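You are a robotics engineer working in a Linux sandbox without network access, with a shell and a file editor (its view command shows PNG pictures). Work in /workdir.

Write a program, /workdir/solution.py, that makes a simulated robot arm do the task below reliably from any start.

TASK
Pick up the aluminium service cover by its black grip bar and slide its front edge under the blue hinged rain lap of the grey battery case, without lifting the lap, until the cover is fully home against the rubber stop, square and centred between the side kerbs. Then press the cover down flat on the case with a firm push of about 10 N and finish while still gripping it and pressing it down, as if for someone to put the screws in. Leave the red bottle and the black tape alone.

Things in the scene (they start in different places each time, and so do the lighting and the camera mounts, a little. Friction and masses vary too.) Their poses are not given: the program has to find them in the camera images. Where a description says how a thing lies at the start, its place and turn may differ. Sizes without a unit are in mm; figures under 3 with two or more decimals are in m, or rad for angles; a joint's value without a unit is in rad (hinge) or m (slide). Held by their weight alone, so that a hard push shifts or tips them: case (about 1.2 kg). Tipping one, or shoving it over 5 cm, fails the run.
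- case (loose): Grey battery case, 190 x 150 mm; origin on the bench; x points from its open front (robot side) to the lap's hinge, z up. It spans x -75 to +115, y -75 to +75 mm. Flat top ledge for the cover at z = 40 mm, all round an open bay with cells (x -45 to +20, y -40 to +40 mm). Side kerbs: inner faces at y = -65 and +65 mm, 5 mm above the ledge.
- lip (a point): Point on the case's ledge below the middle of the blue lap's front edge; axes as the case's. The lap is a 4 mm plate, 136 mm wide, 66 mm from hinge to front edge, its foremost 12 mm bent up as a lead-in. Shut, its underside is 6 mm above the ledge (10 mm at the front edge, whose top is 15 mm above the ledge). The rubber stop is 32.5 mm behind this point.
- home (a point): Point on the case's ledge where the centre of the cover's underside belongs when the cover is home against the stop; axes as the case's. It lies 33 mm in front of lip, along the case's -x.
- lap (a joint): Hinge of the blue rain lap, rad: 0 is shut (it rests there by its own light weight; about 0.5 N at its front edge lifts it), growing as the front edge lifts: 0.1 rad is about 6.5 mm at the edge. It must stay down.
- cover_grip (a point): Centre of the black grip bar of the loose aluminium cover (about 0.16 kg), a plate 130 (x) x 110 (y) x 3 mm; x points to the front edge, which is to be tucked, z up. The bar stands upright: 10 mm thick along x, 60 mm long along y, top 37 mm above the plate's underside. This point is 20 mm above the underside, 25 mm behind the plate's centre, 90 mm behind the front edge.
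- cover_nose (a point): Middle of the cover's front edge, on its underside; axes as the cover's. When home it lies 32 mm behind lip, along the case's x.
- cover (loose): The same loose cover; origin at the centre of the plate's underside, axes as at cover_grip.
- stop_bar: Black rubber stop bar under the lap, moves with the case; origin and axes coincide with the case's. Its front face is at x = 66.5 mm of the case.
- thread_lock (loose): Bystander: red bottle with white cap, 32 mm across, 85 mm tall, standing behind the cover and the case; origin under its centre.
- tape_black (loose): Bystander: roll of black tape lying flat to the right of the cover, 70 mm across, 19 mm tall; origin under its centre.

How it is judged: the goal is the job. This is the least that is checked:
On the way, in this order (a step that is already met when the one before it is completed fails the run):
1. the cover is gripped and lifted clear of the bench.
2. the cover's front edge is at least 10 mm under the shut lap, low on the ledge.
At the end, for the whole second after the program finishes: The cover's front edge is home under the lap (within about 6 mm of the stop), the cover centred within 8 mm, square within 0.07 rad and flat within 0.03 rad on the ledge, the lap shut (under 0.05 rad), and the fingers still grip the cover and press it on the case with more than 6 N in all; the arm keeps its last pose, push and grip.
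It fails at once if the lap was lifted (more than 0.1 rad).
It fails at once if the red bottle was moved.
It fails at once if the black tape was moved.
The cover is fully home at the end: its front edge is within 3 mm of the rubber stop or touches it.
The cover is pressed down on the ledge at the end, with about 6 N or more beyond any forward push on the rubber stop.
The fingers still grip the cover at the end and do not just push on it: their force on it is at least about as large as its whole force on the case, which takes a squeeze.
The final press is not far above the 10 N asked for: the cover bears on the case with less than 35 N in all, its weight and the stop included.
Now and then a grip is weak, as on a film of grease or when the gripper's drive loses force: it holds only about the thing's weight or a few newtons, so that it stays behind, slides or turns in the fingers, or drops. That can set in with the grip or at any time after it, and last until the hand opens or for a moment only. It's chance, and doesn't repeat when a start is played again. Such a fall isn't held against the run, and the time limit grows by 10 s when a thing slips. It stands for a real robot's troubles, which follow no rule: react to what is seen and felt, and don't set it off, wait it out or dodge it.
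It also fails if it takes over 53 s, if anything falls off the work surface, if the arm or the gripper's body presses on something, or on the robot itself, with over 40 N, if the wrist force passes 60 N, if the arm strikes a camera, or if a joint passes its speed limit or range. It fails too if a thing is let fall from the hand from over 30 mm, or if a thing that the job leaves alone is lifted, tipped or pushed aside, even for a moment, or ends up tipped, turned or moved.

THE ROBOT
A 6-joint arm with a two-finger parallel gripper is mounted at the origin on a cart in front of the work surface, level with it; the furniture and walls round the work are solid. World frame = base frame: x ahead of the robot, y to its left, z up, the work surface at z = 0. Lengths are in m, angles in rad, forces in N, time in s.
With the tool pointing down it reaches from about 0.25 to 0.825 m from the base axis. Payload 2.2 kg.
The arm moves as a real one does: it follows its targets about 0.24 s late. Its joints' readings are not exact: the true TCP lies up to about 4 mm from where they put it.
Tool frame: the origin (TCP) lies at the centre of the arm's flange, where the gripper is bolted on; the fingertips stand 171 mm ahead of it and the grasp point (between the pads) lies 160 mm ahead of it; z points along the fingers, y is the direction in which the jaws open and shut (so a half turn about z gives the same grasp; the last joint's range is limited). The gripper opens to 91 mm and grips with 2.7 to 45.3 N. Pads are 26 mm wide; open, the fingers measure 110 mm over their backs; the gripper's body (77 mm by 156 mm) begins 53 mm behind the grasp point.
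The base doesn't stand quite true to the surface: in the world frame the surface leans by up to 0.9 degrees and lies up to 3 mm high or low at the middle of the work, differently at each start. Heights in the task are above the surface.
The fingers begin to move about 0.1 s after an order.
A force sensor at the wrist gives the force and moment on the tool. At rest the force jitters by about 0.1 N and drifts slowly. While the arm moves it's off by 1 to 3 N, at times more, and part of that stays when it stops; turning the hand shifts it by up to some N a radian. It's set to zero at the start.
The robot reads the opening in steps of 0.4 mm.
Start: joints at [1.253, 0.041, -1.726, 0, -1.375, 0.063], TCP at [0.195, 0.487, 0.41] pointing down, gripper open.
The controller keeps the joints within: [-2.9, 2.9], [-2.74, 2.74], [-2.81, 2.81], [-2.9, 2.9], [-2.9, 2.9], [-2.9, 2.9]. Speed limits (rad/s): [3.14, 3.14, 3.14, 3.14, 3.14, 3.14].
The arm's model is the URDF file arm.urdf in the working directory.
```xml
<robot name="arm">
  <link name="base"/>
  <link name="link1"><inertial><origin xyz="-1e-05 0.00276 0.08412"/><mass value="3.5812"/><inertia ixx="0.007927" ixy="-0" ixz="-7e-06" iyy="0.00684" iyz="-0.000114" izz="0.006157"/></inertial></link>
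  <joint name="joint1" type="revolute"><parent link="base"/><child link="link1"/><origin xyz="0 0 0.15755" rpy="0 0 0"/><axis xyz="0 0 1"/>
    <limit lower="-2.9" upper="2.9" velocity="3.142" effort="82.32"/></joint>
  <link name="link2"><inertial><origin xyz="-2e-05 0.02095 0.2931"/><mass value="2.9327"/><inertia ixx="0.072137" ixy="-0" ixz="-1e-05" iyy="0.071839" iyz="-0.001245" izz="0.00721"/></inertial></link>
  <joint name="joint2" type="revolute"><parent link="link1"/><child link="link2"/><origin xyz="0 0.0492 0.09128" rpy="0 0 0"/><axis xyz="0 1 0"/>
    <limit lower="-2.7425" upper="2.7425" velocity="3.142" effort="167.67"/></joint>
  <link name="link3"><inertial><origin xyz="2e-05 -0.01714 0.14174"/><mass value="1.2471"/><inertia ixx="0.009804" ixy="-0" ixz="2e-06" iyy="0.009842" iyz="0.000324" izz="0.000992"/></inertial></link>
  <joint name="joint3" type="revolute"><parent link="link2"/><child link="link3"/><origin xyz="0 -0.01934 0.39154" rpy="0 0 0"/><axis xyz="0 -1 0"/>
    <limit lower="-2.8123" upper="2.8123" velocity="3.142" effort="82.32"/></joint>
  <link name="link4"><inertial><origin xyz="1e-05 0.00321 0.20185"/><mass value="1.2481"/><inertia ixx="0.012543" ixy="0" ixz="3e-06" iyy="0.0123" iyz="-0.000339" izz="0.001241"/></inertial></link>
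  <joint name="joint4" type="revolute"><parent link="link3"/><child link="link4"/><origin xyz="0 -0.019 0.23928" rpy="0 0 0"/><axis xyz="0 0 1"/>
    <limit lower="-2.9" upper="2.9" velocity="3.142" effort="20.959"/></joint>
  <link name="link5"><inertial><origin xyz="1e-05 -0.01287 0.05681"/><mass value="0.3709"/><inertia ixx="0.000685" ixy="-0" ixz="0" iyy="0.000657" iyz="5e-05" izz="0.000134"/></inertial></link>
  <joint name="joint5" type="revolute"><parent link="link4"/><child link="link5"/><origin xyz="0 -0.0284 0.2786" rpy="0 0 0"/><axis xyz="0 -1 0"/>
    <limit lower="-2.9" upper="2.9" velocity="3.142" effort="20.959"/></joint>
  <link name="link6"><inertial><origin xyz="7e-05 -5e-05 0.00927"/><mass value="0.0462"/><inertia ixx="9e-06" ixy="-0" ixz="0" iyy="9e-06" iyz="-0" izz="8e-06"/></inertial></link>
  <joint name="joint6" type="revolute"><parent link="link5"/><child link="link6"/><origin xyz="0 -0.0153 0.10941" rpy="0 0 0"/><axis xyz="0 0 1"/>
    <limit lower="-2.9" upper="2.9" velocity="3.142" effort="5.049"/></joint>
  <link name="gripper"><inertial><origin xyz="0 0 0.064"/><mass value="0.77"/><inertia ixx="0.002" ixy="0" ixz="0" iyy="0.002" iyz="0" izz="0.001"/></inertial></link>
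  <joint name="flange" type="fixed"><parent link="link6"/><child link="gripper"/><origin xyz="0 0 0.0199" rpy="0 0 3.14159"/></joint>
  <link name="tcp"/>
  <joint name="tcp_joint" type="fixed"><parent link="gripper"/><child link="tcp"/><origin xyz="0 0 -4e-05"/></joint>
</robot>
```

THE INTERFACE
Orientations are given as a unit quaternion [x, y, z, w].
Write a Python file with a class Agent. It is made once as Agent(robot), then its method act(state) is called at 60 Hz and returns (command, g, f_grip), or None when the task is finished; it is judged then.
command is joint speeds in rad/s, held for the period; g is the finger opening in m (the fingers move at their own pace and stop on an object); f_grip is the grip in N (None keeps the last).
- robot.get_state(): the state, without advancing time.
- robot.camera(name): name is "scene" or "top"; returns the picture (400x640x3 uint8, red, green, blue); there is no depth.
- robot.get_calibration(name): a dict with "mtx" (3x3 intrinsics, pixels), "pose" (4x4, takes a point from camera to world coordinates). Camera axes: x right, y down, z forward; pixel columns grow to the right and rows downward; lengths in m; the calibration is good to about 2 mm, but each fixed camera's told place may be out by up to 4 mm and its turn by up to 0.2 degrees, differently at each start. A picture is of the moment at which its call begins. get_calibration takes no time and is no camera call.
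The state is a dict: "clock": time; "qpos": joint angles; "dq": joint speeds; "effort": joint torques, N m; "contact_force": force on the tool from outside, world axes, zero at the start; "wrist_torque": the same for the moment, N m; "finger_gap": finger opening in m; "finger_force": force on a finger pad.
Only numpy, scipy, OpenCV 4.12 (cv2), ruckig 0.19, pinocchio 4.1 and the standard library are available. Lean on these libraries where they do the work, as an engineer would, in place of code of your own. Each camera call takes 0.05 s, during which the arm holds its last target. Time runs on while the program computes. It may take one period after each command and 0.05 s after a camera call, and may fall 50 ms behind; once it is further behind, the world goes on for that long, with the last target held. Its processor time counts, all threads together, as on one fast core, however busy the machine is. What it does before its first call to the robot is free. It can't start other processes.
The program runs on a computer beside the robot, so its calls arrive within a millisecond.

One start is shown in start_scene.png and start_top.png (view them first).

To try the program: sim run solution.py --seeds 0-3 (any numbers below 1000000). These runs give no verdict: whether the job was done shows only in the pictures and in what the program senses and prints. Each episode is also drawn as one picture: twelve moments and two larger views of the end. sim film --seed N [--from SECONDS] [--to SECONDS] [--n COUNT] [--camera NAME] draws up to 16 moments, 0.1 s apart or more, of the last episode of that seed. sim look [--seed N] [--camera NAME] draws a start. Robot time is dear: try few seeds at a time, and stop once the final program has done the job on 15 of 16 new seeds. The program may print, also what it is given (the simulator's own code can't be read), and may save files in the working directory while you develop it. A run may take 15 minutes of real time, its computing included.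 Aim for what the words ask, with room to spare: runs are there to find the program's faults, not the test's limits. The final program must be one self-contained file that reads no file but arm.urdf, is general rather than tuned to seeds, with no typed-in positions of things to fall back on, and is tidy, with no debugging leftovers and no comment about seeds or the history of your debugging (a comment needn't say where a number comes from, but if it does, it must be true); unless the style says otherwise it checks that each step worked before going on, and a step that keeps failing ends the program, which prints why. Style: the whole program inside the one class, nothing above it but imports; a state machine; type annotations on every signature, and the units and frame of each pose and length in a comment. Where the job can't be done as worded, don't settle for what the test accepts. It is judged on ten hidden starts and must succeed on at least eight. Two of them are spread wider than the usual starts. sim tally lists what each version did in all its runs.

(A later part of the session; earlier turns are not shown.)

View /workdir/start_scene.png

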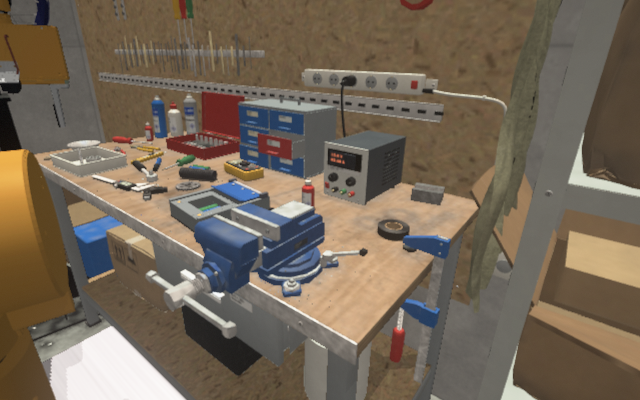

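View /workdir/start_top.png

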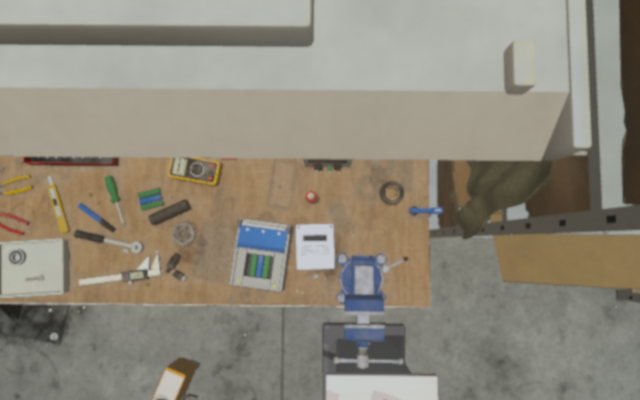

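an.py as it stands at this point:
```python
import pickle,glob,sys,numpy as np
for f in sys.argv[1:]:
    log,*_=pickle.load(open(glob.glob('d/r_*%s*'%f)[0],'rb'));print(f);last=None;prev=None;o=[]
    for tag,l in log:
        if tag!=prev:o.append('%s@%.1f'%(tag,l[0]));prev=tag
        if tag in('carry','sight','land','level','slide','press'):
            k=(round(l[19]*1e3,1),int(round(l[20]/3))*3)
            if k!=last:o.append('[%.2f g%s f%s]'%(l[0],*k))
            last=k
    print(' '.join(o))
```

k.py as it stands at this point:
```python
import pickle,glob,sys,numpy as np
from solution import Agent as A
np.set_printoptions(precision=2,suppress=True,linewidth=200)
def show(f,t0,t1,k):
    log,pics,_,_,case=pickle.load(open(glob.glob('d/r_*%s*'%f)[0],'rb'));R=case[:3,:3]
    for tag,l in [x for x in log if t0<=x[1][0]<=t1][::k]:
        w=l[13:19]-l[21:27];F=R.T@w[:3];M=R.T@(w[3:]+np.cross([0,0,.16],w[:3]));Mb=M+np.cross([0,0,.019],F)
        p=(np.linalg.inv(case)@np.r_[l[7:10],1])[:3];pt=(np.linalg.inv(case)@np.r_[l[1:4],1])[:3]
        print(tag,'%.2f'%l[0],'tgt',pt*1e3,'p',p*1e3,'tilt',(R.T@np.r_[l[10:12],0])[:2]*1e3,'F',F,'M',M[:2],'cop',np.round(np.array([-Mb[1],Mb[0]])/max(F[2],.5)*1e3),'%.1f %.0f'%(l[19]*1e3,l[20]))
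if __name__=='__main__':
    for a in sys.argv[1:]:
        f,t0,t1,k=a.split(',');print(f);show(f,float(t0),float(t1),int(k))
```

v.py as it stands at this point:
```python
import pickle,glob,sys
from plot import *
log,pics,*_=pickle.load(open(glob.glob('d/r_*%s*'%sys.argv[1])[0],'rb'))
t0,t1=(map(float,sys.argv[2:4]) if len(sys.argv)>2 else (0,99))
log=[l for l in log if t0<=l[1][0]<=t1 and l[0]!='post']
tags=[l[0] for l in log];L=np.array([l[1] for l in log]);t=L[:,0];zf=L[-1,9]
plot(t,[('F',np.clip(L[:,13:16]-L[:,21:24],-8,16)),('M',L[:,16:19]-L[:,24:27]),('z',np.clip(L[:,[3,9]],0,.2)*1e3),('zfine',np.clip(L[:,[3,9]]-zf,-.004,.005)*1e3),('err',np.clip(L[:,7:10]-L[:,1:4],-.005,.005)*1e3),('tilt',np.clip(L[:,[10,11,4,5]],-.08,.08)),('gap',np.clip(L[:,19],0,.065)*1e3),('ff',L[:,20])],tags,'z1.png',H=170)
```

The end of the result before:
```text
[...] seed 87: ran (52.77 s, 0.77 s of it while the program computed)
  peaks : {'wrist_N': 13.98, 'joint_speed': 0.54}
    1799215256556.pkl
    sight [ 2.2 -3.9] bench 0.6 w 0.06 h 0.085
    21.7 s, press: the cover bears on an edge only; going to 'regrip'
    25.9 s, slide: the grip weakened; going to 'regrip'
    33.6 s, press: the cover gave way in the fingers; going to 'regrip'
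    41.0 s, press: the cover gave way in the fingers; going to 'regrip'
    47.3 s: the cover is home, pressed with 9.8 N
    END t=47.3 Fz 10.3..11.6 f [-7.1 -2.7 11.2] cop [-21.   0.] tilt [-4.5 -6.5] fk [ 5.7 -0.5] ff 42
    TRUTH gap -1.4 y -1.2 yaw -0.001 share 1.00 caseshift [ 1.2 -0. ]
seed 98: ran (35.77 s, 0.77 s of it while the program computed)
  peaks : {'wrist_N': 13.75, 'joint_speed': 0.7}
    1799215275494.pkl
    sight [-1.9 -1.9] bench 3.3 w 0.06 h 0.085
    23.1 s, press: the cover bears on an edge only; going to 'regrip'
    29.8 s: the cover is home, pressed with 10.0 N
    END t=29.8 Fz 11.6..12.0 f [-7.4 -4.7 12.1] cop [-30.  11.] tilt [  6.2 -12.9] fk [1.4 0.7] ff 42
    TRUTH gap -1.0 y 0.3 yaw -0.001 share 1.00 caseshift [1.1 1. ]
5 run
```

```bash
cd /workdir; python3 an.py 256640 256556 275494 256616; python3 k.py 275494,13,16.2,6 275494,19.5,30,15 256556,19,47,30| cut -c1-170;  python3 v.py 256556 11 48
```

View /workdir/z1.png

```text
256640
look@0.0 reach@0.8 grip@4.2 carry@7.1 [7.10 g59.7 f42] sight@11.1 land@11.6 level@15.3 slide@17.9 press@22.7 regrip@24.9 grip@25.6 slide@28.7 press@29.3 post@32.4
256556
look@0.0 reach@0.8 grip@3.9 carry@7.2 [7.17 g59.7 f42] sight@9.4 land@9.9 level@14.0 slide@14.8 press@20.0 regrip@21.7 grip@22.4 slide@25.5 [25.92 g59.7 f30] [25.93 g59.7 f21] [25.95 g59.7 f18] regrip@26.0 grip@26.7 slide@29.8 [29.78 g59.7 f42] press@30.5 regrip@33.6 grip@34.3 slide@37.1 press@37.5 regrip@41.0 grip@41.7 slide@44.5 press@44.9 post@48.3
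275494
look@0.0 reach@0.8 grip@4.3 carry@7.4 [7.38 g59.7 f42] sight@11.1 land@11.5 level@15.3 slide@16.7 press@21.5 regrip@23.1 grip@23.8 slide@26.8 press@27.2 post@30.9
256616
look@0.0 reach@0.8 grip@4.1 carry@7.1 [7.09 g59.7 f42] sight@9.9 land@10.4 level@15.5 slide@17.1 press@22.1 post@24.6
275494
land 13.00 tgt [-70.12   1.88  91.11] p [-69.34   2.61  96.72] tilt [ 2.16 -1.69] F [ 0.32 -0.28  0.01] M [0.03 0.05] cop [-107.   79.] 59.7 42
land 13.10 tgt [-70.12   1.88  88.91] p [-68.95   3.12  95.36] tilt [ 2.91 -2.36] F [0.16 0.09 0.19] M [-0.03  0.03] cop [-76. -65.] 59.7 42
land 13.20 tgt [-70.12   1.88  86.71] p [-68.48   3.69  93.9 ] tilt [ 3.83 -3.2 ] F [0.1  0.81 0.26] M [-0.15  0.02] cop [ -52. -334.] 59.7 42
land 13.30 tgt [-70.12   1.88  84.51] p [-67.97   4.29  92.4 ] tilt [ 4.87 -4.14] F [ 0.03 -0.15  0.17] M [0.02 0.01] cop [-26.  38.] 59.7 42
land 13.40 tgt [-70.12   1.88  82.31] p [-67.45   4.89  90.86] tilt [ 5.92 -5.1 ] F [0.82 0.6  0.14] M [-0.1   0.14] cop [-308. -229.] 59.7 42
land 13.50 tgt [-70.12   1.88  80.11] p [-67.95   4.35  88.08] tilt [ 4.94 -4.22] F [ 0.63 -0.04 -0.01] M [-0.01  0.1 ] cop [-225.  -20.] 59.7 42
land 13.60 tgt [-70.12   1.88  77.91] p [-68.8    3.41  84.8 ] tilt [ 3.14 -2.58] F [ 0.22 -0.34 -0.46] M [0.03 0.04] cop [-90.  80.] 59.7 42
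land 13.70 tgt [-70.12   1.88  76.11] p [-69.24   2.93  82.04] tilt [ 2.24 -1.78] F [-0.37  0.24  0.57] M [-0.05 -0.05] cop [ 107. -100.] 59.7 42
land 13.80 tgt [-70.12   1.88  75.11] p [-69.46   2.69  79.66] tilt [ 1.79 -1.36] F [-0.57 -0.   -0.23] M [-0.01 -0.09] cop [204. -26.] 59.7 42
land 13.90 tgt [-70.12   1.88  74.11] p [-69.6    2.53  77.83] tilt [ 1.48 -1.08] F [-0.31 -0.14 -0.24] M [ 0.01 -0.05] cop [108.  33.] 59.7 42
land 14.00 tgt [-70.12   1.88  73.11] p [-69.66   2.48  76.46] tilt [ 1.42 -1.02] F [0.1  0.27 0.07] M [-0.07  0.02] cop [ -45. -141.] 59.7 42
land 14.10 tgt [-70.12   1.88  72.11] p [-69.67   2.46  75.32] tilt [ 1.42 -1.03] F [-0.17  0.19  0.16] M [-0.04 -0.03] cop [ 60. -96.] 59.7 42
land 14.20 tgt [-70.12   1.88  71.11] p [-69.68   2.45  74.24] tilt [ 1.41 -1.02] F [-0.1   0.12  0.34] M [-0.03 -0.01] cop [ 22. -73.] 59.7 42
land 14.30 tgt [-70.12   1.88  70.11] p [-69.71   2.43  73.19] tilt [ 1.37 -0.98] F [-0.11  0.17  0.2 ] M [-0.04 -0.01] cop [ 29. -78.] 59.7 42
land 14.40 tgt [-70.12   1.88  69.11] p [-69.71   2.42  72.16] tilt [ 1.34 -0.95] F [-0.29  0.14  0.06] M [-0.04 -0.05] cop [102. -79.] 59.7 42
land 14.50 tgt [-70.12   1.88  68.11] p [-69.72   2.41  71.15] tilt [ 1.33 -0.94] F [-0.15  0.28  0.4 ] M [-0.05 -0.03] cop [  61. -111.] 59.7 42
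land 14.60 tgt [-70.12   1.88  67.11] p [-69.71   2.41  70.15] tilt [ 1.33 -0.95] F [-0.25 -0.11  0.29] M [-0.   -0.04] cop [86. -4.] 59.7 42
land 14.70 tgt [-70.12   1.88  66.11] p [-69.72   2.4   69.13] tilt [ 1.3  -0.92] F [0.27 0.05 0.19] M [-0.01  0.05] cop [-101.  -31.] 59.7 42
land 14.80 tgt [-70.12   1.88  65.11] p [-69.73   2.41  68.13] tilt [ 1.3  -0.92] F [0.13 0.18 0.03] M [-0.04  0.02] cop [-55. -94.] 59.7 42
land 14.90 tgt [-70.12   1.88  64.11] p [-69.72   2.4   67.13] tilt [ 1.3  -0.92] F [0.18 0.27 0.19] M [-0.05  0.03] cop [ -72. -115.] 59.7 42
land 15.00 tgt [-70.12   1.88  63.11] p [-69.72   2.39  66.12] tilt [ 1.29 -0.92] F [ 0.23 -0.24  0.6 ] M [0.02 0.05] cop [-87.  44.] 59.7 42
land 15.10 tgt [-70.12   1.88  62.11] p [-69.72   2.4   65.13] tilt [ 1.29 -0.91] F [ 0.16 -0.22  0.19] M [0.02 0.03] cop [-70.  57.] 59.7 42
land 15.20 tgt [-70.12   1.88  61.11] p [-69.72   2.41  64.13] tilt [ 1.31 -0.92] F [-0.46 -0.17  0.06] M [ 0.01 -0.07] cop [149.  31.] 59.7 42
land 15.30 tgt [-70.12   1.88  60.11] p [-69.69   2.43  63.21] tilt [ 1.33 -0.97] F [-0.2   0.12  1.7 ] M [-0.1  -0.08] cop [ 50. -61.] 59.7 42
level 15.40 tgt [-69.66   2.47  62.85] p [-69.51   2.62  62.64] tilt [ 1.72 -1.39] F [-0.33 -0.26  2.46] M [-0.15 -0.19] cop [ 80. -58.] 59.7 42
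level 15.50 tgt [-69.68   2.5   62.31] p [-69.48   2.63  62.64] tilt [ 1.75 -1.43] F [-0.14 -0.28  2.82] M [-0.15 -0.18] cop [ 64. -51.] 59.7 42
level 15.60 tgt [-69.7    2.54  61.79] p [-69.42   2.61  62.67] tilt [ 1.04 -2.17] F [-0.3  -0.28  2.52] M [-0.03 -0.18] cop [ 75. -11.] 59.7 42
level 15.70 tgt [-69.71   2.54  61.38] p [-69.4    2.68  62.72] tilt [ 0.21 -3.12] F [-0.06 -0.53  2.2 ] M [ 0.06 -0.15] cop [68. 34.] 59.7 42
level 15.80 tgt [-69.71   2.54  60.99] p [-69.39   2.74  62.73] tilt [-0.6  -3.94] F [-0.2  -0.42  2.44] M [ 0.06 -0.16] cop [65. 28.] 59.7 42
level 15.90 tgt [-69.72   2.52  60.54] p [-69.29   2.97  62.3 ] tilt [-0.74 -4.66] F [-0.58 -0.53  3.24] M [ 0.1  -0.23] cop [74. 35.] 59.7 42
level 16.00 tgt [-69.74   2.49  60.07] p [-69.13   3.16  62.06] tilt [-0.5  -5.28] F [-0.69 -0.41  3.43] M [ 0.09 -0.27] cop [83. 29.] 59.7 42
level 16.10 tgt [-69.77   2.47  59.56] p [-68.79   3.54  62.  ] tilt [ 0.8  -6.47] F [-0.67 -0.58  3.05] M [ 0.01 -0.26] cop [88.  8.] 59.7 42
level 16.20 tgt [-69.79   2.48  59.13] p [-68.71   3.65  61.7 ] tilt [ 1.81 -7.45] F [-1.68  0.02 10.79] M [-0.35 -0.24] cop [ 25. -33.] 59.7 42
275494
slide 19.50 tgt [-29.58   1.88  62.01] p [-30.24   2.21  62.85] tilt [ -3.14 -14.46] F [-0.5  -0.06  0.44] M [ 0.04 -0.08] cop [176.  74.] 59.7 42
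slide 19.75 tgt [-28.56   1.88  62.02] p [-28.89   2.21  62.84] tilt [ -3.16 -14.48] F [-0.24 -0.01 -0.06] M [ 0.03 -0.04] cop [87. 61.] 59.7 42
slide 20.00 tgt [-27.56   1.88  62.02] p [-27.83   2.19  62.84] tilt [ -3.19 -14.47] F [-0.2  -0.59  0.04] M [ 0.11 -0.04] cop [ 82. 248.] 59.7 42
slide 20.25 tgt [-26.56   1.88  62.04] p [-27.     2.38  62.83] tilt [ -2.55 -13.9 ] F [-0.2  -0.27  0.3 ] M [ 0.08 -0.04] cop [ 94. 164.] 59.7 42
slide 20.50 tgt [-25.56   1.88  62.06] p [-26.01   2.35  62.82] tilt [ -2.59 -13.88] F [-0.07  0.1   0.34] M [ 0.01 -0.02] cop [46. 11.] 59.7 42
slide 20.75 tgt [-24.56   1.88  62.08] p [-25.02   2.34  62.82] tilt [ -2.63 -13.85] F [-0.27 -0.08  0.41] M [ 0.05 -0.05] cop [112.  95.] 59.7 42
slide 21.00 tgt [-23.56   1.88  62.1 ] p [-24.01   2.33  62.85] tilt [ -2.65 -13.86] F [ 0.01 -0.07  0.33] M [ 0.04 -0.  ] cop [ 6. 92.] 59.7 42
slide 21.25 tgt [-22.56   1.88  62.12] p [-23.01   2.32  62.86] tilt [ -2.67 -13.84] F [-0.62  0.32  0.25] M [-0.02 -0.11] cop [234. -59.] 59.7 42
press 21.50 tgt [-22.8    1.87  62.05] p [-22.47   2.32  62.82] tilt [ -3.22 -13.12] F [-2.91  0.08  1.05] M [ 0.15 -0.05] cop [100. 146.] 59.7 42
press 21.75 tgt [-22.92   1.75  61.56] p [-22.48   2.32  62.79] tilt [ -3.31 -13.03] F [-2.87  0.26  1.41] M [ 0.12 -0.03] cop [58. 82.] 59.7 42
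press 22.00 tgt [-23.04   1.64  61.06] p [-22.47   2.32  62.79] tilt [ -3.29 -13.04] F [-2.91  0.15  1.43] M [ 0.14 -0.04] cop [64. 94.] 59.7 42
press 22.25 tgt [-23.15   1.52  60.56] p [-22.57   2.3   62.23] tilt [ -3.82 -12.41] F [-3.7   1.39  3.92] M [ 0.37 -0.16] cop [59. 87.] 59.7 42
press 22.50 tgt [-23.25   1.43  60.17] p [-22.59   2.28  62.15] tilt [ -4.   -12.23] F [-4.63  0.4   8.66] M [ 0.52 -0.1 ] cop [22. 60.] 59.7 42
press 22.75 tgt [-23.29   1.39  60.01] p [-22.59   2.29  62.14] tilt [ -4.03 -12.2 ] F [-5.52 -0.07 10.46] M [ 0.59 -0.16] cop [25. 56.] 59.7 42
press 23.00 tgt [-23.3    1.38  59.94] p [-22.59   2.29  62.13] tilt [ -4.06 -12.17] F [-5.58 -0.26 11.51] M [ 0.61 -0.13] cop [21. 53.] 59.7 42
regrip 23.25 tgt [-22.58   2.29  62.14] p [-22.18   1.87  61.96] tilt [ -3.41 -11.86] F [0.39 0.45 2.71] M [-0.05  0.02] cop [-12. -22.] 63.3 0
regrip 23.50 tgt [-22.58   2.29  62.33] p [-20.76   3.28  62.12] tilt [  5.34 -14.42] F [-0.01  0.19  1.6 ] M [-0.03 -0.02] cop [ 12. -20.] 79.8 0
regrip 23.75 tgt [-22.58   2.29  67.12] p [-20.69   3.73  64.82] tilt [  9.69 -17.51] F [-0.27  0.04  1.23] M [-0.03 -0.05] cop [ 45. -22.] 80.2 0
grip 24.00 tgt [-22.58   2.29  67.14] p [-21.06   3.44  67.65] tilt [ 10.45 -18.04] F [ 0.09 -0.4   1.19] M [0.05 0.01] cop [-10.  51.] 80.2 0
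grip 24.25 tgt [-22.56   2.3   65.86] p [-21.57   2.94  68.01] tilt [  8.91 -16.42] F [-0.16  0.35 -0.19] M [-0.05 -0.02] cop [  54. -122.] 80.2 0
grip 24.50 tgt [-22.53   2.32  63.11] p [-22.24   2.29  67.27] tilt [  7.75 -15.22] F [-0.31  0.38  0.16] M [-0.06 -0.05] cop [ 112. -140.] 80.2 0
grip 24.75 tgt [-22.49   2.34  60.36] p [-22.04   2.51  65.75] tilt [  8.56 -16.04] F [-0.04 -0.12  0.36] M [ 0.02 -0.01] cop [16. 46.] 80.2 0
grip 25.00 tgt [-22.45   2.36  57.61] p [-22.01   2.53  61.31] tilt [  7.77 -15.19] F [-0.23  0.6   0.24] M [-0.1  -0.04] cop [  79. -232.] 80.2 0
grip 25.25 tgt [-22.41   2.38  54.86] p [-21.91   2.64  58.2 ] tilt [  7.8 -15.2] F [0.03 0.22 0.58] M [-0.04  0.01] cop [-11. -82.] 80.2 0
grip 25.50 tgt [-22.4    2.38  54.37] p [-21.86   2.68  56.7 ] tilt [  7.57 -15.07] F [-2.41 -0.38 11.15] M [-0.57  0.05] cop [ -1. -50.] 80.2 6
grip 25.75 tgt [-22.51   2.33  61.66] p [-21.87   2.68  56.69] tilt [  7.54 -15.05] F [-2.53 -0.63 12.17] M [-0.57  0.07] cop [ -2. -46.] 80.2 6
grip 26.00 tgt [-22.51   2.33  61.74] p [-22.51   2.06  57.1 ] tilt [  5.89 -13.23] F [-0.21  0.38  0.15] M [-0.07 -0.03] cop [  69. -157.] 80.2 0
grip 26.25 tgt [-22.51   2.33  61.74] p [-22.85   1.72  60.17] tilt [  6.02 -13.4 ] F [-0.28  0.14 -0.04] M [-0.02 -0.05] cop [102. -40.] 80.2 0
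grip 26.50 tgt [-22.51   2.33  61.74] p [-22.9    1.67  61.15] tilt [  6.26 -13.66] F [-0.31  0.12 -0.07] M [-0.01 -0.05] cop [108. -34.] 76.2 0
grip 26.75 tgt [-22.51   2.33  61.74] p [-22.98   1.67  61.28] tilt [  6.34 -13.47] F [-0.66  0.19 -0.21] M [-0.01 -0.01] cop [ 39. -18.] 59.7 42
slide 27.00 tgt [-22.26   1.67  61.75] p [-22.96   1.68  61.39] tilt [  6.47 -13.6 ] F [-0.15  0.11  0.07] M [-0.02  0.05] cop [-93. -40.] 59.7 42
press 27.25 tgt [-22.43   1.68  61.72] p [-22.78   1.89  62.15] tilt [  6.35 -13.34] F [-1.65 -1.51 -0.78] M [0.03 0.29] cop [-511.  111.] 59.7 42
press 27.50 tgt [-22.55   1.56  61.22] p [-22.76   1.93  62.17] tilt [  6.38 -13.36] F [-1.9  -1.52 -0.82] M [0.06 0.25] cop [-422.  180.] 59.7 42
press 27.75 tgt [-22.67   1.45  60.72] p [-22.76   1.92  62.18] tilt [  6.38 -13.38] F [-1.79 -1.44 -0.84] M [0.04 0.26] cop [-457.  139.] 59.7 42
press 28.00 tgt [-22.79   1.33  60.22] p [-22.75   1.92  62.17] tilt [  6.38 -13.37] F [-1.88 -1.35 -0.82] M [0.04 0.25] cop [-436.  131.] 59.7 42
press 28.25 tgt [-22.91   1.21  59.72] p [-22.76   1.92  62.18] tilt [  6.39 -13.37] F [-1.89 -1.44 -0.61] M [0.05 0.25] cop [-422.  153.] 59.7 42
press 28.50 tgt [-23.03   1.1   59.22] p [-22.52   2.15  61.56] tilt [  6.38 -13.41] F [-2.94 -2.49  0.99] M [0.05 0.14] cop [-81.  93.] 59.7 42
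press 28.75 tgt [-23.14   0.98  58.74] p [-22.21   2.26  61.34] tilt [  6.14 -13.15] F [-5.16 -2.81  5.72] M [0.08 0.12] cop [-3. 23.] 59.7 42
press 29.00 tgt [-23.22   0.9   58.39] p [-22.06   2.33  61.32] tilt [  6.16 -13.15] F [-5.55 -3.09  7.72] M [0.02 0.14] cop [-4. 10.] 59.7 42
press 29.25 tgt [-23.28   0.84  58.15] p [-21.96   2.4   61.3 ] tilt [  6.14 -13.16] F [-5.96 -3.56  9.06] M [0.04 0.14] cop [-3. 12.] 59.7 42
press 29.50 tgt [-23.32   0.81  58.01] p [-21.96   2.4   61.3 ] tilt [  6.07 -13.08] F [-6.86 -4.28 10.6 ] M [0.04 0.17] cop [-4. 12.] 59.7 42
press 29.75 tgt [-23.33   0.8   57.94] p [-21.95   2.41  61.29] tilt [  6.03 -13.04] F [-7.33 -4.63 11.54] M [0.04 0.17] cop [-3. 11.] 59.7 42
press 30.00 tgt [-23.34   0.79  57.93] p [-21.96   2.41  61.29] tilt [  6.02 -13.02] F [-7.52 -4.59 11.88] M [0.03 0.17] cop [-3. 10.] 59.7 42
256556
slide 19.00 tgt [-28.22   3.93  56.84] p [-28.58   4.27  57.63] tilt [ 6.7  -8.29] F [0.34 0.3  0.46] M [-0.07  0.06] cop [-124. -160.] 59.7 42
slide 19.50 tgt [-26.22   3.93  56.85] p [-26.58   4.28  57.66] tilt [ 6.71 -8.31] F [-0.2   0.13  0.17] M [-0.05 -0.04] cop [  82. -104.] 59.7 42
press 20.00 tgt [-25.39   3.92  56.83] p [-25.15   4.28  57.53] tilt [ 6.04 -7.14] F [-2.34  0.54  1.28] M [-0.08  0.05] cop [ -7. -68.] 59.7 42
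press 20.50 tgt [-25.65   3.75  55.83] p [-25.16   4.28  57.47] tilt [ 5.9 -6.9] F [-2.76  0.57  1.57] M [-0.08  0.03] cop [ 11. -56.] 59.7 42
press 21.00 tgt [-25.89   3.6   54.94] p [-25.25   4.25  56.96] tilt [ 5.39 -6.19] F [-4.17  1.37  8.5 ] M [-0.38 -0.07] cop [ 18. -48.] 59.7 42
press 21.50 tgt [-25.96   3.55  54.67] p [-25.24   4.27  56.94] tilt [ 5.33 -6.15] F [-4.67  1.52 11.28] M [-0.5  -0.08] cop [ 15. -47.] 59.7 42
regrip 22.00 tgt [-25.24   4.28  56.94] p [-23.26   3.51  56.88] tilt [ 1.  -9.7] F [ 0.08 -0.23  2.04] M [ 0.01 -0.03] cop [16.  7.] 78.2 0
grip 22.50 tgt [-25.24   4.28  61.94] p [-25.21   3.89  58.6 ] tilt [-5.94 -4.71] F [0.65 0.21 1.74] M [-0.03  0.07] cop [-46. -22.] 80.2 0
grip 23.00 tgt [-25.22   4.26  59.38] p [-24.77   4.62  62.37] tilt [-3.9  -8.14] F [ 0.14 -0.05 -0.15] M [0.01 0.02] cop [-39.  28.] 80.2 0
grip 23.50 tgt [-25.19   4.24  53.88] p [-23.4    5.55  60.13] tilt [ -1.44 -11.81] F [ 0.01  0.01 -0.59] M [0. 0.] cop [-3.  6.] 80.2 0
grip 24.00 tgt [-25.15   4.22  48.38] p [-23.79   5.3   52.63] tilt [ -2.57 -10.01] F [-0.03  0.33 -0.91] M [-0.06  0.  ] cop [  -8. -124.] 80.2 0
grip 24.50 tgt [-25.2    4.25  56.46] p [-24.08   5.07  51.45] tilt [-3.35 -9.45] F [-3.8   0.87 12.23] M [-0.55  0.12] cop [ -4. -46.] 80.2 6
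grip 25.00 tgt [-25.2    4.25  56.48] p [-25.29   4.17  55.51] tilt [-4.88 -7.26] F [ 0.1  -0.04 -0.58] M [0.01 0.03] cop [-58.  12.] 80.2 0
grip 25.50 tgt [-25.2    4.25  56.48] p [-25.39   4.11  56.45] tilt [-4.81 -7.36] F [-0.18  0.1  -0.04] M [-0.06  0.  ] cop [   3. -130.] 59.7 42
regrip 26.00 tgt [-25.45   4.03  56.67] p [-25.11   4.27  57.04] tilt [-4.9  -7.24] F [-0.44 -0.34  0.11] M [-0.13  0.08] cop [-135. -244.] 59.7 15
regrip 26.50 tgt [-25.45   4.03  59.88] p [-24.65   4.59  57.65] tilt [-4.15 -8.35] F [ 0.18 -0.1   1.55] M [0.02 0.02] cop [-16.  13.] 80.2 0
grip 27.00 tgt [-25.45   4.03  61.49] p [-25.3    4.15  61.88] tilt [-4.36 -8.09] F [-0.   -0.02  0.15] M [0. 0.] cop [-2.  1.] 80.2 0
grip 27.50 tgt [-25.41   4.    55.99] p [-25.17   4.25  61.91] tilt [-4.03 -8.61] F [-0.07  0.24  0.34] M [-0.05 -0.  ] cop [   9. -117.] 80.2 0
grip 28.00 tgt [-25.37   3.98  50.49] p [-23.58   5.32  55.33] tilt [ -2.37 -10.98] F [-0.13  0.27  0.18] M [-0.05 -0.02] cop [  38. -116.] 80.2 0
grip 28.50 tgt [-25.35   3.97  47.23] p [-22.99   5.71  51.54] tilt [ -1.64 -12.19] F [-1.52  0.26  9.96] M [-0.49  0.1 ] cop [ -7. -50.] 80.2 5
grip 29.00 tgt [-25.41   4.01  56.57] p [-24.35   4.8   52.8 ] tilt [-4.17 -8.26] F [-0.39  0.39 -0.31] M [-0.07 -0.06] cop [ 138. -156.] 80.2 0
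grip 29.50 tgt [-25.41   4.01  56.57] p [-24.72   4.54  57.31] tilt [-3.7  -9.03] F [0.07 0.08 0.14] M [-0.02  0.02] cop [-35. -34.] 71.5 0
slide 30.00 tgt [-23.74   4.32  56.67] p [-24.8    4.2   57.41] tilt [-4.13 -8.39] F [ 0.22 -0.28  1.5 ] M [0.04 0.  ] cop [-4. 28.] 59.7 42
press 30.50 tgt [-22.98   4.27  56.77] p [-24.17   3.38  57.26] tilt [-5.72 -4.98] F [-3.37 -1.97  4.6 ] M [-0.16  0.06] cop [  0. -27.] 59.7 42
press 31.00 tgt [-23.24   4.1   55.81] p [-23.15   3.6   56.92] tilt [-5.75 -5.08] F [-3.36 -3.47  4.59] M [-0.16  0.06] cop [  2. -20.] 59.7 42
press 31.50 tgt [-23.47   3.95  54.94] p [-22.48   3.99  56.43] tilt [-4.94 -6.41] F [-2.13 -3.49  5.87] M [-0.21  0.06] cop [ -3. -25.] 59.7 42
press 32.00 tgt [-23.66   3.82  54.22] p [-22.26   4.14  55.72] tilt [-4.75 -6.73] F [-0.24 -2.42  6.77] M [-0.17 -0.02] cop [  4. -19.] 59.7 42
press 32.50 tgt [-23.84   3.7   53.53] p [-22.38   4.13  55.01] tilt [-5.16 -5.96] F [ 0.46 -0.18  6.53] M [-0.16  0.  ] cop [ -2. -24.] 59.7 42
press 33.00 tgt [-24.03   3.58  52.84] p [-22.67   4.12  54.23] tilt [-5.94 -4.91] F [ 1.27 -1.5   6.85] M [-0.12  0.06] cop [-12. -14.] 59.7 42
press 33.50 tgt [-24.21   3.46  52.17] p [-22.99   4.21  53.57] tilt [-6.57 -3.98] F [ 0.74 -1.8   6.62] M [-0.14 -0.02] cop [  0. -15.] 59.7 42
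regrip 34.00 tgt [-23.06   4.21  53.42] p [-23.2    4.71  53.17] tilt [-6.27 -4.1 ] F [ 0.53 -0.29  1.94] M [0.06 0.06] cop [-38.  34.] 79.4 0
grip 34.50 tgt [-23.06   4.21  58.39] p [-21.77   5.65  58.09] tilt [ -1.54 -11.27] F [ 0.42 -0.89  1.16] M [0.14 0.07] cop [-71. 136.] 80.2 0
grip 35.00 tgt [-23.03   4.19  54.73] p [-22.49   5.16  59.04] tilt [-2.91 -9.21] F [0.15 0.05 0.05] M [-0.01  0.02] cop [-39. -16.] 80.2 0
grip 35.50 tgt [-22.99   4.16  49.23] p [-22.88   4.93  53.23] tilt [-3.48 -8.31] F [ 0.1  -0.37  1.02] M [0.06 0.01] cop [-16.  69.] 80.2 0
grip 36.00 tgt [-23.04   4.2   56.27] p [-22.8    4.98  51.43] tilt [-3.76 -8.05] F [-3.64 -0.79 13.61] M [-0.65  0.07] cop [ -0. -47.] 80.2 7
grip 36.50 tgt [-23.04   4.2   56.46] p [-23.94   4.22  54.42] tilt [-5.23 -5.66] F [-0.08  0.02 -0.11] M [-0.01 -0.02] cop [ 36. -11.] 80.2 0
grip 37.00 tgt [-23.04   4.2   56.46] p [-23.72   3.66  55.93] tilt [-4.98 -6.16] F [ 0.38  0.03 -0.39] M [-0.12  0.05] cop [-119. -245.] 59.7 42
press 37.50 tgt [-23.22   3.69  56.44] p [-23.32   3.79  56.58] tilt [-4.88 -6.07] F [-2.29  0.11 -0.87] M [0.01 0.18] cop [-277.   24.] 59.7 42
press 38.00 tgt [-23.48   3.51  55.44] p [-23.24   3.81  56.94] tilt [-4.67 -6.4 ] F [-2.79 -0.54 -1.8 ] M [-0.06  0.22] cop [-334.  -97.] 59.7 42
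press 38.50 tgt [-23.75   3.34  54.44] p [-23.08   3.77  57.05] tilt [-4.55 -6.7 ] F [-2.25 -0.07  0.79] M [-0.13  0.02] cop [  28. -164.] 59.7 42
press 39.00 tgt [-24.01   3.16  53.45] p [-22.74   3.68  56.08] tilt [-5.38 -6.88] F [-3.51 -1.85  4.9 ] M [-0.23  0.04] cop [  6. -39.] 59.7 42
press 39.50 tgt [-24.21   3.03  52.7 ] p [-22.2    3.73  54.85] tilt [-5.85 -6.91] F [-0.2  -0.88  6.52] M [-0.2  -0.01] cop [  2. -28.] 59.7 42
press 40.00 tgt [-24.4    2.91  52.02] p [-22.35   3.7   54.11] tilt [-6.33 -6.08] F [0.42 0.67 6.46] M [-0.13  0.  ] cop [ -2. -23.] 59.7 42
press 40.50 tgt [-24.58   2.79  51.33] p [-22.57   3.62  53.33] tilt [-6.95 -5.03] F [0.36 1.65 6.79] M [-0.1 -0. ] cop [ -1. -20.] 59.7 42
press 41.00 tgt [-24.77   2.67  50.65] p [-22.76   3.49  52.58] tilt [-7.61 -4.02] F [0.32 1.51 6.6 ] M [-0.05 -0.01] cop [  1. -12.] 59.7 42
regrip 41.50 tgt [-22.77   3.48  53.9 ] p [-21.93   4.    52.26] tilt [-5.66 -6.94] F [-0.19 -0.27  1.15] M [ 0.05 -0.03] cop [29. 44.] 79.8 0
grip 42.00 tgt [-22.77   3.48  57.55] p [-22.27   4.07  57.4 ] tilt [-3.05 -9.31] F [-0.08 -0.29  1.38] M [ 0.04 -0.01] cop [ 9. 35.] 80.2 0
grip 42.50 tgt [-22.74   3.46  52.97] p [-22.4    3.48  57.71] tilt [-3.73 -8.26] F [0.06 0.01 0.03] M [-0.  0.] cop [-11.  -1.] 80.2 0
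grip 43.00 tgt [-22.7    3.43  47.47] p [-21.79   3.88  51.58] tilt [-3.17 -9.02] F [ 0.   -0.08  0.56] M [ 0.01 -0.  ] cop [ 6. 24.] 80.2 0
grip 43.50 tgt [-22.76   3.47  56.53] p [-21.77   3.9   51.53] tilt [-3.19 -9.1 ] F [-0.27  0.37  5.77] M [-0.25  0.05] cop [ -8. -45.] 80.2 3
grip 44.00 tgt [-22.76   3.47  56.53] p [-23.08   3.03  55.72] tilt [-4.82 -6.61] F [-0.4   0.27  0.01] M [-0.04 -0.06] cop [139. -90.] 80.2 0
slide 44.50 tgt [-22.86   2.98  56.54] p [-23.14   2.96  56.22] tilt [-4.83 -6.63] F [-0.   -0.23  1.21] M [-0.07 -0.01] cop [ 11. -52.] 59.7 42
press 45.00 tgt [-22.26   3.05  56.44] p [-22.65   3.32  57.26] tilt [-4.84 -6.48] F [-2.31 -1.05 -1.18] M [-0.08  0.11] cop [-137. -115.] 59.7 42
press 45.50 tgt [-22.52   2.88  55.44] p [-22.6    3.25  57.26] tilt [-4.77 -6.45] F [-3.19  0.05 -0.82] M [-0.01  0.15] cop [-172.  -29.] 59.7 42
press 46.00 tgt [-22.79   2.71  54.44] p [-22.26   3.25  56.63] tilt [-4.95 -6.02] F [-4.88  0.79  1.19] M [ 0.12 -0.01] cop [90. 88.] 59.7 42
press 46.50 tgt [-23.02   2.56  53.59] p [-21.79   3.42  56.3 ] tilt [-5.04 -6.16] F [-5.36 -1.79  5.51] M [-0.06  0.  ] cop [18. -5.] 59.7 42
press 47.00 tgt [-23.14   2.48  53.15] p [-21.72   3.47  56.19] tilt [-5.2  -5.91] F [-7.48 -2.6  10.81] M [-0.03  0.05] cop [8. 2.] 59.7 42
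```

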